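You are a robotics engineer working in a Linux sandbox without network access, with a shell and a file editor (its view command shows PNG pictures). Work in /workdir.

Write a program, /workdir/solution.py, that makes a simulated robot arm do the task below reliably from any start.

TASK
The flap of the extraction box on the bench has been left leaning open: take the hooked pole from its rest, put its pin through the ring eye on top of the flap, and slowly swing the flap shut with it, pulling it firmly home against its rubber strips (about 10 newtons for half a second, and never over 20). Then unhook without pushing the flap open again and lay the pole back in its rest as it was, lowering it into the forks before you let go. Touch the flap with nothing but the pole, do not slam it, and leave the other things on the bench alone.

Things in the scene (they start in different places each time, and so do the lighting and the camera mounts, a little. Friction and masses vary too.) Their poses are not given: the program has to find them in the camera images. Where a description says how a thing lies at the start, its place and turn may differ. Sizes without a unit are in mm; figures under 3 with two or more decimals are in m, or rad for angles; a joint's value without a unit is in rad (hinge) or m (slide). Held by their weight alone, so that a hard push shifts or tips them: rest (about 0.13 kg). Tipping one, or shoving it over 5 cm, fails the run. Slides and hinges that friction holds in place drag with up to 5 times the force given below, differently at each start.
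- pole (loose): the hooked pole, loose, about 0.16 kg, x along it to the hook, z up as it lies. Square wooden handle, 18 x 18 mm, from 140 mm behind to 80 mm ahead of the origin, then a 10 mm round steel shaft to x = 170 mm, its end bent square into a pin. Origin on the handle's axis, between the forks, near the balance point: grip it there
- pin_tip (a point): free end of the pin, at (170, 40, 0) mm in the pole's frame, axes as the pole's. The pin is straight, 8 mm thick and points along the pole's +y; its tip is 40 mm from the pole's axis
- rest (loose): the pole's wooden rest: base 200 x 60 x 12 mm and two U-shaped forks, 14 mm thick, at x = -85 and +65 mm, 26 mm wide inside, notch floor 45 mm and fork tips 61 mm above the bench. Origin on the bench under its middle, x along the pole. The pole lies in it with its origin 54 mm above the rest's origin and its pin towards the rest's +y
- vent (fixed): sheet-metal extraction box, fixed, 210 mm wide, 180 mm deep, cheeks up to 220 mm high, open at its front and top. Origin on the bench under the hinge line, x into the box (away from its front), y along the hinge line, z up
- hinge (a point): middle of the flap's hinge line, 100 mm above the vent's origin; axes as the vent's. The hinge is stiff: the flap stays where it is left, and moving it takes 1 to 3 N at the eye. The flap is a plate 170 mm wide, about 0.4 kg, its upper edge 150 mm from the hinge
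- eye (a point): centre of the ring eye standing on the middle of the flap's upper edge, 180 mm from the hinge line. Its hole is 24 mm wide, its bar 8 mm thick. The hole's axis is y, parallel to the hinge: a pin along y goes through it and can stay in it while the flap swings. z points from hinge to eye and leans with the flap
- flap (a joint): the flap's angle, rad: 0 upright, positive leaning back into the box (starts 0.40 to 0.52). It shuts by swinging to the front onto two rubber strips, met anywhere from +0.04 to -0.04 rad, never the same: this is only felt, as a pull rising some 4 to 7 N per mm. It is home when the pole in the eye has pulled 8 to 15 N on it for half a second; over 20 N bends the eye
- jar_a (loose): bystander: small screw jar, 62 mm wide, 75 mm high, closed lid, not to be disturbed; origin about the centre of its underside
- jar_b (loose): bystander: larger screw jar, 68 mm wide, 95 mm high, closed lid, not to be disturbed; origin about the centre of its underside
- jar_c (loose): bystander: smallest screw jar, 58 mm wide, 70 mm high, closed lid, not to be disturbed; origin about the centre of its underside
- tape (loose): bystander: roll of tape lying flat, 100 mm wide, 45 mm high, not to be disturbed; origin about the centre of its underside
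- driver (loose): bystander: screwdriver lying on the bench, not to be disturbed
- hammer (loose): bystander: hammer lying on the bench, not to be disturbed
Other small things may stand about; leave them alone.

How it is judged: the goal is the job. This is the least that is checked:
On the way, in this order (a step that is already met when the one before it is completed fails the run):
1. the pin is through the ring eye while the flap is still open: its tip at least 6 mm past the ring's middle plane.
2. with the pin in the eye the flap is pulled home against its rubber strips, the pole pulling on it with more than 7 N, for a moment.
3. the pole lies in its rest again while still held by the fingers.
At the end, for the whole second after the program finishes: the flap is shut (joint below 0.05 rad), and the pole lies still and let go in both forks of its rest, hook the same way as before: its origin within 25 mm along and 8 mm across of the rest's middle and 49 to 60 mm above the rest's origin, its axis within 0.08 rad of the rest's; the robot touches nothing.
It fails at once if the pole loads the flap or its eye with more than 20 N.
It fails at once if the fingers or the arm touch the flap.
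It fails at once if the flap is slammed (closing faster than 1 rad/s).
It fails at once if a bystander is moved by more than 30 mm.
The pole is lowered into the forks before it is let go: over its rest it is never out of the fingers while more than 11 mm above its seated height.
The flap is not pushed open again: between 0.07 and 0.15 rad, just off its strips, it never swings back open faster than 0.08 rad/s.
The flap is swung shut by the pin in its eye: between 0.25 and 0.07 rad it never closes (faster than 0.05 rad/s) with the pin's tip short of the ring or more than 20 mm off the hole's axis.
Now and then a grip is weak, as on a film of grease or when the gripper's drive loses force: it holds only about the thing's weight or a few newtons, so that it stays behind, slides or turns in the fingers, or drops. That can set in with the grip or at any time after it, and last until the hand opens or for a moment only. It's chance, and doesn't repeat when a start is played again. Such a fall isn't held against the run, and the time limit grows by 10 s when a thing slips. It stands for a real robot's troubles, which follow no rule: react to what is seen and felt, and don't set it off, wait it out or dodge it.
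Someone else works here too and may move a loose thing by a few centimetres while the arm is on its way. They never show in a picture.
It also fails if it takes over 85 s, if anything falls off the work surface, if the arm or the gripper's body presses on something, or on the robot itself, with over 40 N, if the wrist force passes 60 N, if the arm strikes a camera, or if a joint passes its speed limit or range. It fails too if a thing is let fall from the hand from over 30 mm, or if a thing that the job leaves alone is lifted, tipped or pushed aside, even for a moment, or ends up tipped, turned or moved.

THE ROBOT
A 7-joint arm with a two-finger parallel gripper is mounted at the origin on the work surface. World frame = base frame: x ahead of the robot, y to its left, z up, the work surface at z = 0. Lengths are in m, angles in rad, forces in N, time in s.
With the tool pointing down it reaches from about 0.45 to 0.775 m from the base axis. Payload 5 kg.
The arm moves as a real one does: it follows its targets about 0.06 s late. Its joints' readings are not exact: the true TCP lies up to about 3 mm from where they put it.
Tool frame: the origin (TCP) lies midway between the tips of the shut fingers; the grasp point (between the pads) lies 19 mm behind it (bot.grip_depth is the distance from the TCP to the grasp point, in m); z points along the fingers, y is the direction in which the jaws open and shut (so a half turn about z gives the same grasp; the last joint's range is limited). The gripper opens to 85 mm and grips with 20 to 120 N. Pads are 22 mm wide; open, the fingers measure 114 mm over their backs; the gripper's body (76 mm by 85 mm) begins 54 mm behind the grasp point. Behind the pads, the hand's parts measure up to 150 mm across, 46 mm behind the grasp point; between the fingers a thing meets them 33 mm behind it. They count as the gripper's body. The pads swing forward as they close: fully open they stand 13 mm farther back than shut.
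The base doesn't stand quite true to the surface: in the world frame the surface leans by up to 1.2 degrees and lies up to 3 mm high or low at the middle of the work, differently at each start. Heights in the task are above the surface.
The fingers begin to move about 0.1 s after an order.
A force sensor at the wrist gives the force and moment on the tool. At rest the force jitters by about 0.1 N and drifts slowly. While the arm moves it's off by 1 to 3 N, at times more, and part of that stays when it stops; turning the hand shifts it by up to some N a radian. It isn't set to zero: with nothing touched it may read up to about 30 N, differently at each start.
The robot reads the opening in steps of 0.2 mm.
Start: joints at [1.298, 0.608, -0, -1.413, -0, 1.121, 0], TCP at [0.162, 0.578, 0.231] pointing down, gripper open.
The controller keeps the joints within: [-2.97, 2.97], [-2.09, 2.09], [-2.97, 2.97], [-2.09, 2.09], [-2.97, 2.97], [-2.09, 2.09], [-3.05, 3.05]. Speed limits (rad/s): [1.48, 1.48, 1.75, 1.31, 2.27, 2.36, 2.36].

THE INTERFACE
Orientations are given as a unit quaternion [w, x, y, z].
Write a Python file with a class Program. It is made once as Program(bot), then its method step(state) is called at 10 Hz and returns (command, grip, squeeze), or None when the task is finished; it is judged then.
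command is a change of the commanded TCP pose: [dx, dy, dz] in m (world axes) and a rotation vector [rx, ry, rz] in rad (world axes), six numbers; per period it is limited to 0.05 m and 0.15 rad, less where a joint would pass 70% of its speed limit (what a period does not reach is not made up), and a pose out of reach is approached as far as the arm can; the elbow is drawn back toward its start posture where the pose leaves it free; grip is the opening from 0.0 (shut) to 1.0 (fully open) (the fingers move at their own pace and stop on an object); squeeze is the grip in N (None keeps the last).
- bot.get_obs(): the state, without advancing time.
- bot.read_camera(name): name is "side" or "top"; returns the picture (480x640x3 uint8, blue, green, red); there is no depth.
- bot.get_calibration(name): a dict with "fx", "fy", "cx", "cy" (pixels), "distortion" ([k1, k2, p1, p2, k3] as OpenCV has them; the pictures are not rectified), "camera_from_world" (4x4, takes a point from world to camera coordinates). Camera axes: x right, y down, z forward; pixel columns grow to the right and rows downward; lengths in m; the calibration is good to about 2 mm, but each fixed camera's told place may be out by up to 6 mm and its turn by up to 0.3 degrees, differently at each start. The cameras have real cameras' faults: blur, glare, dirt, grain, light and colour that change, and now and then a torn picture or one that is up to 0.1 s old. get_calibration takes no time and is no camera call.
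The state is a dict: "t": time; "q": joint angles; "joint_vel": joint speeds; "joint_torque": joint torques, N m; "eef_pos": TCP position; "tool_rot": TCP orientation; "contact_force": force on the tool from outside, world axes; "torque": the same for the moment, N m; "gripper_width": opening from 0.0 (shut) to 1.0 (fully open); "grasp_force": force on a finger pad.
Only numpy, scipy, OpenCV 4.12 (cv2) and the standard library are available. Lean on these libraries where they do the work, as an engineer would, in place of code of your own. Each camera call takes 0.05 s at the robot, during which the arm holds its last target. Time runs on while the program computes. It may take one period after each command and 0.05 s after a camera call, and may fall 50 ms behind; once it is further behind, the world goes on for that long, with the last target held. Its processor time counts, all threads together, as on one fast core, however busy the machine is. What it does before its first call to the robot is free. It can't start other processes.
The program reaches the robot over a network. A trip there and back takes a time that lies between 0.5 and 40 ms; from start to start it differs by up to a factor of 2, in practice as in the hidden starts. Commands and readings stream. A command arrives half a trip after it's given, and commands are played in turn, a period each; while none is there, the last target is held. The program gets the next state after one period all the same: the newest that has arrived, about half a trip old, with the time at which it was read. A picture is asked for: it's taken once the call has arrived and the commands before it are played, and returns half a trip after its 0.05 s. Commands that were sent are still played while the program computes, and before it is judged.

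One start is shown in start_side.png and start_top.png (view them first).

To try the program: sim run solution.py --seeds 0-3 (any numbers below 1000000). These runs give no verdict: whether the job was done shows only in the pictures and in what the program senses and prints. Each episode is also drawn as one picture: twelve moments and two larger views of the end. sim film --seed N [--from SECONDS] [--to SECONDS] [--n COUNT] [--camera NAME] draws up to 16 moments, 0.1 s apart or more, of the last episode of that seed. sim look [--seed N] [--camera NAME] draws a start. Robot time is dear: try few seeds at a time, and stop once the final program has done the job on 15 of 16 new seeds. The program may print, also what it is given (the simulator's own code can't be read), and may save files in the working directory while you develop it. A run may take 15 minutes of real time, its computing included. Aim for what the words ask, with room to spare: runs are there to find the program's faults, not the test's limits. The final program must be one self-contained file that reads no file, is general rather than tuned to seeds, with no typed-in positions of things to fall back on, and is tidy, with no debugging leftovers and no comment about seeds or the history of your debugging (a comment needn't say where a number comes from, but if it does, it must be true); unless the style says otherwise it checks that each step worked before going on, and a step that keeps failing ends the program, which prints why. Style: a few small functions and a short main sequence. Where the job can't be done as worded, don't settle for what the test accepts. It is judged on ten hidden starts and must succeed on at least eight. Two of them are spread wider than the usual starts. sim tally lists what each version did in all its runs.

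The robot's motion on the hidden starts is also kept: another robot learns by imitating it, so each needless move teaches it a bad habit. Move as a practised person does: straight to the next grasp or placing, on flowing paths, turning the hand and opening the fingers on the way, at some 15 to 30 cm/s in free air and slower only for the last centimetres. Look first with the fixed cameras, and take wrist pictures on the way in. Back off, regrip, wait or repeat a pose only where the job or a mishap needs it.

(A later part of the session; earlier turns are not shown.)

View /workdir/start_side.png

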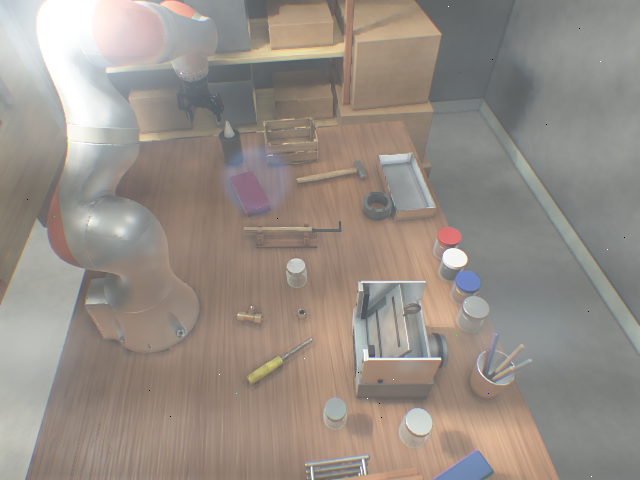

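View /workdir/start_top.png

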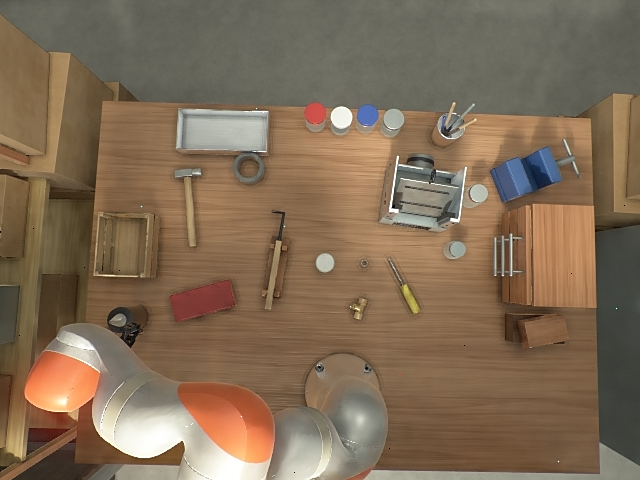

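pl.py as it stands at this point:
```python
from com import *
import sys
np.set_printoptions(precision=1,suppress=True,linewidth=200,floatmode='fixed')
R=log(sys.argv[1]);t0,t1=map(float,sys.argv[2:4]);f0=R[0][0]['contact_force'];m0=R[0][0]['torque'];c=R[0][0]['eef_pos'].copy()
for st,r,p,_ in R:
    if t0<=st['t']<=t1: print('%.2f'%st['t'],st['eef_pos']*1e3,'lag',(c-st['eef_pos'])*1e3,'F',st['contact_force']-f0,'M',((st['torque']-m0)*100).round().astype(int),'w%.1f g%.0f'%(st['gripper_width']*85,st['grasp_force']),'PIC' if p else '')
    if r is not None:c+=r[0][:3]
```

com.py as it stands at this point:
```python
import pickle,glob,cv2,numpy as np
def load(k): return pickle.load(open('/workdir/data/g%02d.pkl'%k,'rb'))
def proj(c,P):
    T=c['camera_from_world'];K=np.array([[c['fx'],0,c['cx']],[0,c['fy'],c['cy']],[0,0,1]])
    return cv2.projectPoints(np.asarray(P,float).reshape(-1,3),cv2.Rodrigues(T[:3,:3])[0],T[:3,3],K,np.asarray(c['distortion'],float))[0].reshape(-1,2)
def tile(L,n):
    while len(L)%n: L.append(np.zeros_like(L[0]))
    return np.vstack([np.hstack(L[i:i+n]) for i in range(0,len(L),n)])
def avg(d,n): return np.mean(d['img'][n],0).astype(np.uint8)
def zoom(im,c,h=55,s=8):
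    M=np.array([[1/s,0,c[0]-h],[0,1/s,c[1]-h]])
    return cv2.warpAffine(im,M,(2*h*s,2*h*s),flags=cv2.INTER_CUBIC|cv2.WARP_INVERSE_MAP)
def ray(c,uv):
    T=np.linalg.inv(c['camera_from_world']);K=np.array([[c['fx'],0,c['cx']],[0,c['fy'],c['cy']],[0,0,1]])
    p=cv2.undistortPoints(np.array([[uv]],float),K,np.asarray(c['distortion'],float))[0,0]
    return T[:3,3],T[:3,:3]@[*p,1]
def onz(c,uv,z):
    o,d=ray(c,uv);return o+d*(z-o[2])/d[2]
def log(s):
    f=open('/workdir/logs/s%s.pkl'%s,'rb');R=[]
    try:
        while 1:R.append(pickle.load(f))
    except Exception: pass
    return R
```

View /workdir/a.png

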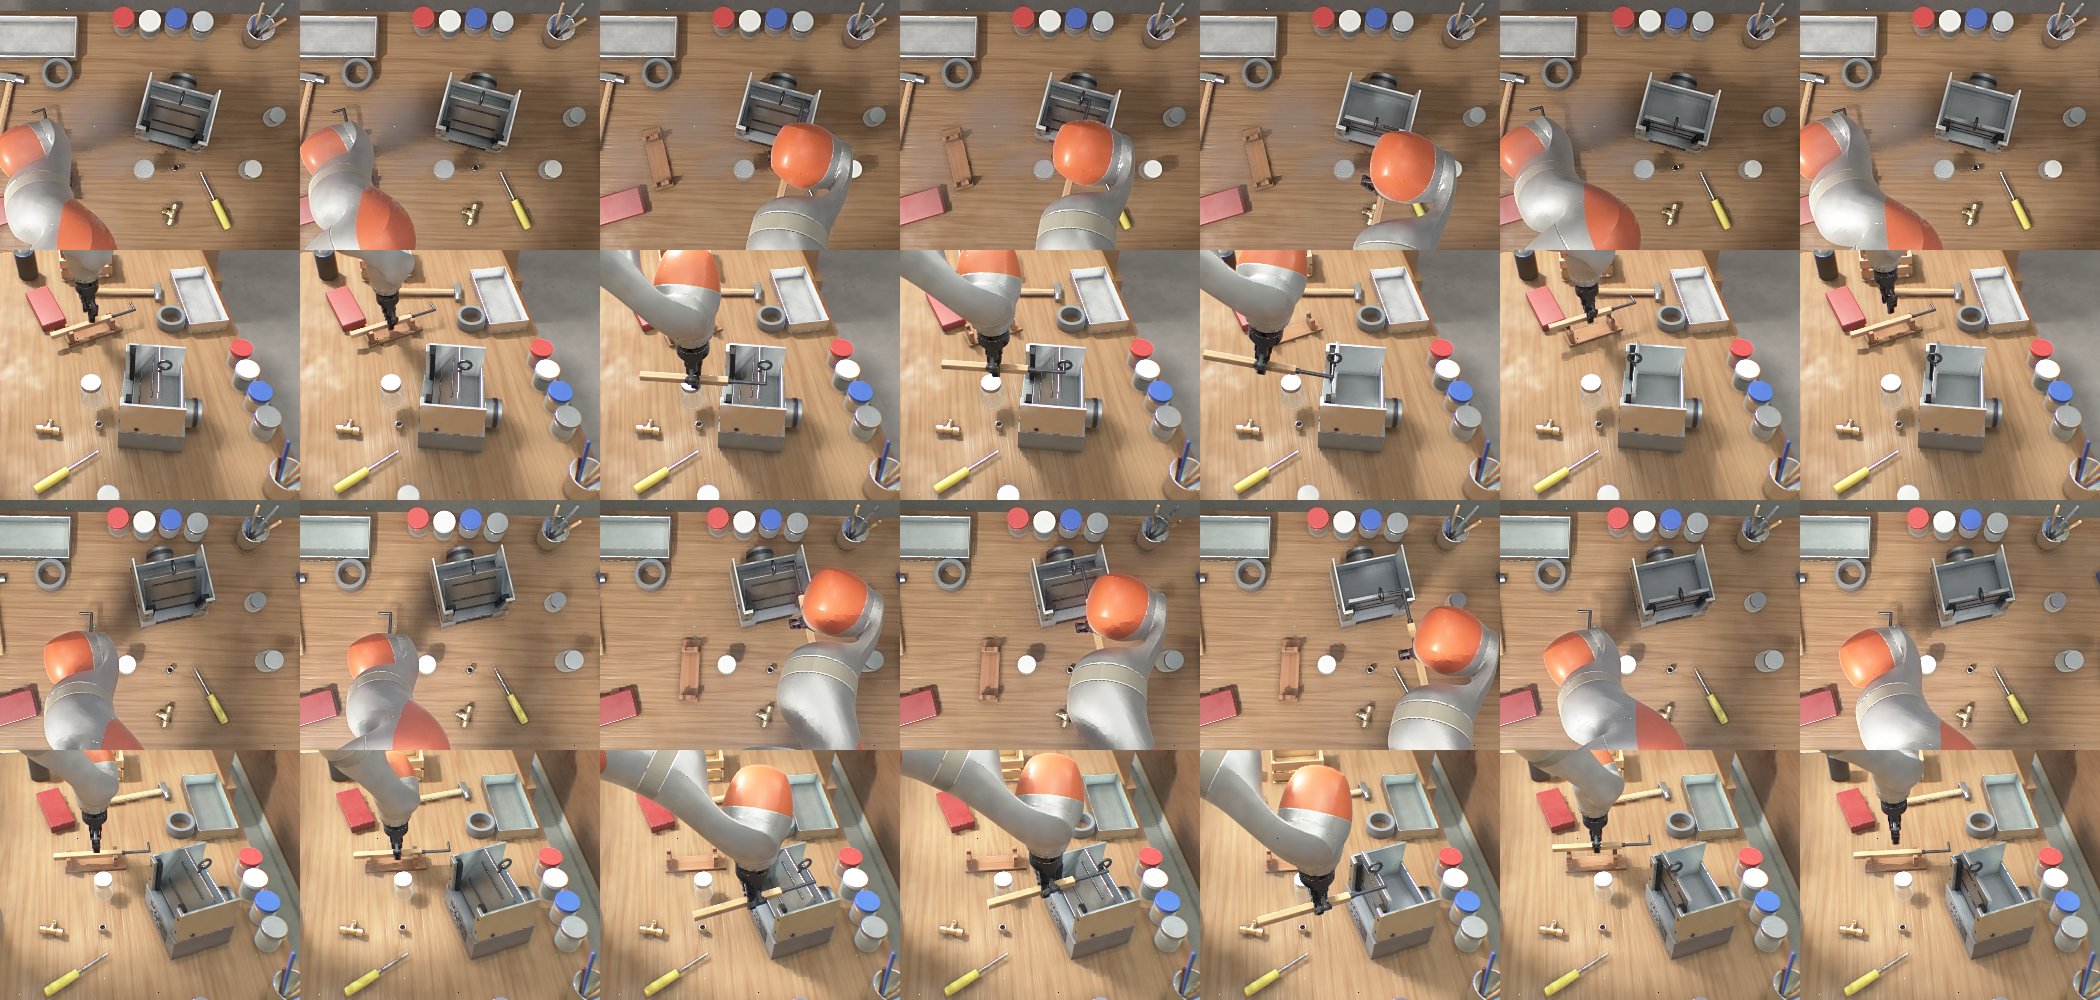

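```bash
cd /workdir; python3 pl.py 1 10 26 | awk 'NR%3==0' | cut -c1-130; python3 -c "
from com import *
L=[]
for s,p in((0,(.43,.32,.03)),(1,(.418,.2,.03))):
  R=log(s);P=[p for r in R for p in r[2]];cal=R[0][3]
  for i in (8,11,3):
    n=P[i][1];z=zoom(P[i][2],proj(cal[n],p)[0],45,5);L.append(z)
    if i==8:
      f=np.log(z+10.);g=f[...,2]-f[...,1];L.append(cv2.cvtColor(np.clip((g-np.median(g))*700+128,0,255).astype(np.uint8),8))
cv2.imwrite('a.png',tile(L,4))"
```

View /workdir/a.png

```text
10.43 [ 523.3 -104.1  239.3] lag [-0.9 -0.2  0.6] F [-0.5  0.1 -1.2] M [ 3  9 -5] w16.5 g78 
10.73 [ 517.3 -105.4  242.6] lag [-2.9 -0.8  1.3] F [ 6.1  2.1 -3.2] M [ 39 -99  -8] w16.5 g78 
11.03 [ 505.4 -108.2  247.9] lag [-3.2 -0.8  1.1] F [ 5.5  2.0 -3.1] M [ 32 -86 -10] w16.5 g78 
11.33 [ 493.0 -111.1  252.4] lag [-3.3 -0.8  0.9] F [ 5.5  2.4 -3.2] M [ 27 -85 -15] w16.5 g78 
11.63 [ 480.3 -114.1  255.9] lag [-3.4 -0.8  0.6] F [ 5.0  1.4 -2.9] M [ 26 -94 -17] w16.5 g78 
11.93 [ 467.4 -117.0  258.3] lag [-3.4 -0.8  0.4] F [ 5.8  1.2 -1.7] M [  27 -103  -19] w16.5 g78 
12.23 [ 456.6 -119.5  259.7] lag [-1.9 -0.4  0.0] F [ 4.8  2.0 -1.8] M [  26 -102  -18] w16.5 g78 
12.53 [ 452.4 -120.5  260.0] lag [-0.9 -0.2 -0.0] F [ 4.9  1.5 -1.1] M [  29 -107  -18] w16.5 g78 
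12.83 [ 451.3 -120.7  260.0] lag [-0.6 -0.1 -0.1] F [ 5.0  1.6 -1.3] M [  27 -105  -20] w16.5 g78 
13.13 [ 450.6 -120.9  260.1] lag [-0.6 -0.1 -0.1] F [ 5.1  1.4 -1.0] M [  28 -105  -18] w16.5 g78 
13.43 [ 449.9 -121.1  260.1] lag [-0.5 -0.1 -0.1] F [ 5.1  1.6 -1.2] M [  30 -108  -20] w16.5 g78 
13.73 [ 449.3 -121.2  260.2] lag [-0.6 -0.1 -0.1] F [ 5.2  1.7 -1.2] M [  30 -107  -17] w16.5 g78 
14.03 [ 448.6 -121.4  260.2] lag [-0.6 -0.1 -0.1] F [ 5.3  1.9 -1.6] M [  32 -107  -17] w16.5 g78 
14.33 [ 447.9 -121.5  260.2] lag [-0.5 -0.1 -0.1] F [ 5.1  1.5 -1.5] M [  31 -105  -18] w16.5 g78 
14.63 [ 447.2 -121.7  260.2] lag [-0.6 -0.1 -0.1] F [ 5.2  1.6 -1.8] M [  31 -107  -18] w16.5 g78 
14.93 [ 446.5 -121.8  260.2] lag [-0.5 -0.1 -0.1] F [ 4.9  1.9 -1.6] M [  31 -103  -16] w16.5 g78 
15.23 [ 445.8 -122.0  260.3] lag [-0.5 -0.1 -0.1] F [ 4.8  1.7 -1.6] M [  32 -104  -16] w16.5 g78 
15.53 [ 445.1 -122.2  260.3] lag [-0.5 -0.1 -0.1] F [ 5.1  1.6 -2.0] M [  31 -102  -16] w16.5 g78 
15.83 [ 444.4 -122.3  260.3] lag [-0.6 -0.1 -0.1] F [ 4.9  1.5 -1.8] M [  32 -105  -17] w16.5 g78 
16.13 [ 443.7 -122.5  260.3] lag [-0.6 -0.1 -0.1] F [ 4.5  1.4 -1.7] M [  31 -103  -17] w16.5 g78 
16.43 [ 442.9 -122.7  260.3] lag [-0.6 -0.1 -0.1] F [ 4.7  1.3 -1.5] M [  30 -103  -18] w16.5 g78 
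16.73 [ 442.1 -122.8  260.3] lag [-0.6 -0.1 -0.1] F [ 4.7  1.4 -1.5] M [  31 -104  -16] w16.5 g78 
17.03 [ 441.4 -123.0  260.3] lag [-0.6 -0.1 -0.1] F [ 4.9  1.2 -1.5] M [  31 -101  -17] w16.5 g78 
17.33 [ 440.7 -123.2  260.3] lag [-0.7 -0.1 -0.1] F [ 6.9  2.3 -2.0] M [  45 -147  -19] w16.5 g78 
17.63 [ 440.6 -123.2  260.4] lag [-0.7 -0.1 -0.2] F [ 9.8  3.3 -2.1] M [  62 -195  -21] w16.5 g78 
17.93 [ 440.6 -123.2  260.4] lag [-0.7 -0.1 -0.1] F [ 9.5  3.4 -2.0] M [  59 -191  -21] w16.5 g78 
18.23 [ 440.6 -123.2  260.4] lag [-0.7 -0.1 -0.2] F [ 9.6  3.2 -2.0] M [  59 -192  -20] w16.5 g78 
18.53 [ 444.3 -122.3  260.1] lag [1.4 0.3 0.0] F [-0.9  0.1 -1.1] M [ 3  9 -6] w16.5 g78 
18.83 [ 447.6 -121.5  260.1] lag [ 0.0 -0.0  0.1] F [-0.6  0.1 -1.8] M [ 2 10 -5] w16.5 g78 
19.13 [ 448.0 -122.9  260.1] lag [ 0.8 -3.5  0.0] F [-0.8  0.5 -1.8] M [ 9 10 -5] w16.5 g78 
19.43 [ 451.3 -137.6  259.9] lag [ 0.8 -3.5  0.0] F [-0.5  0.1 -1.7] M [ 2  9 -5] w16.5 g78 
19.73 [ 454.6 -152.2  259.8] lag [ 0.8 -3.5  0.0] F [-0.9 -0.1 -1.8] M [ 4  9 -6] w16.5 g78 
20.19 [ 456.0 -158.6  261.5] lag [ 0.3 -0.5  4.3] F [-1.0  0.6 -2.4] M [ 4  8 -4] w16.5 g78 
20.49 [ 456.2 -158.8  297.1] lag [-0.0  0.2 10.7] F [-0.4  0.1 -2.3] M [ 2  9 -5] w16.5 g78 
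20.79 [ 454.0 -138.2  330.2] lag [-1.2 11.0  3.9] F [-0.6 -0.6 -0.3] M [-3  7 -5] w16.5 g78 
21.09 [447.5 -74.8 334.2] lag [-1.9 17.6 -1.0] F [-0.5 -0.7 -1.8] M [ 3  7 -4] w16.5 g78 
21.39 [439.8  -0.3 329.7] lag [-1.9 17.5 -1.0] F [-1.2 -0.3 -1.8] M [ 4  7 -3] w16.5 g78 
21.69 [432.1  74.2 325.2] lag [-1.9 17.6 -1.0] F [-0.3  0.3 -0.7] M [ 5  9 -5] w16.5 g78 
21.99 [424.5 148.6 320.8] lag [-1.9 17.6 -1.0] F [-0.9 -0.3 -1.2] M [ 5  6 -4] w16.5 g78 
22.29 [418.4 207.1 299.7] lag [-1.0  8.4 -9.9] F [-0.3  1.2 -0.6] M [12  6 -4] w16.5 g78 
22.59 [416.6 224.6 243.8] lag [  0.1  -2.1 -17.1] F [0.3 2.1 0.1] M [13  7 -4] w16.5 g78 
22.89 [417.7 214.2 169.9] lag [  0.2  -2.6 -17.4] F [ 0.3  0.6 -1.7] M [ 6  7 -4] w16.5 g78 
23.19 [418.5 204.3 103.5] lag [  0.3  -1.6 -11.4] F [ 0.3  0.0 -2.2] M [ 5  8 -4] w16.5 g78 
23.49 [418.8 199.8  73.2] lag [ 0.2 -0.1 -1.0] F [-0.7 -0.3 -2.4] M [ 6  7 -3] w16.5 g78 
23.95 [419.0 199.6  67.6] lag [ 0.0  0.0 -2.1] F [-0.5  1.0 -1.6] M [ 5  8 -4] w16.5 g78 
24.25 [419.0 199.6  58.6] lag [ 0.0  0.0 -2.1] F [-0.6  0.1 -0.8] M [ 5  6 -4] w16.5 g78 
24.55 [419.0 199.6  49.6] lag [ 0.1  0.0 -2.1] F [-0.3  0.1 -1.9] M [ 7  8 -2] w16.5 g78 
24.85 [419.0 199.6  40.6] lag [ 0.0  0.0 -2.1] F [-0.4 -0.1 -1.1] M [ 6  7 -3] w16.5 g78 
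25.15 [419.0 199.6  36.7] lag [ 0.1  0.0 -0.2] F [-5.3 -2.1 21.0] M [-41 111  -3] w16.5 g81 
25.45 [419.0 199.6  36.7] lag [ 0.1  0.0 -0.3] F [-4.8 -2.0 18.9] M [-41 103  -4] w16.5 g81 
25.75 [419.1 199.6  36.5] lag [-0.0 -0.0 -0.0] F [-0.3  0.3  0.0] M [ 5  1 -3] w46.7 g0
```

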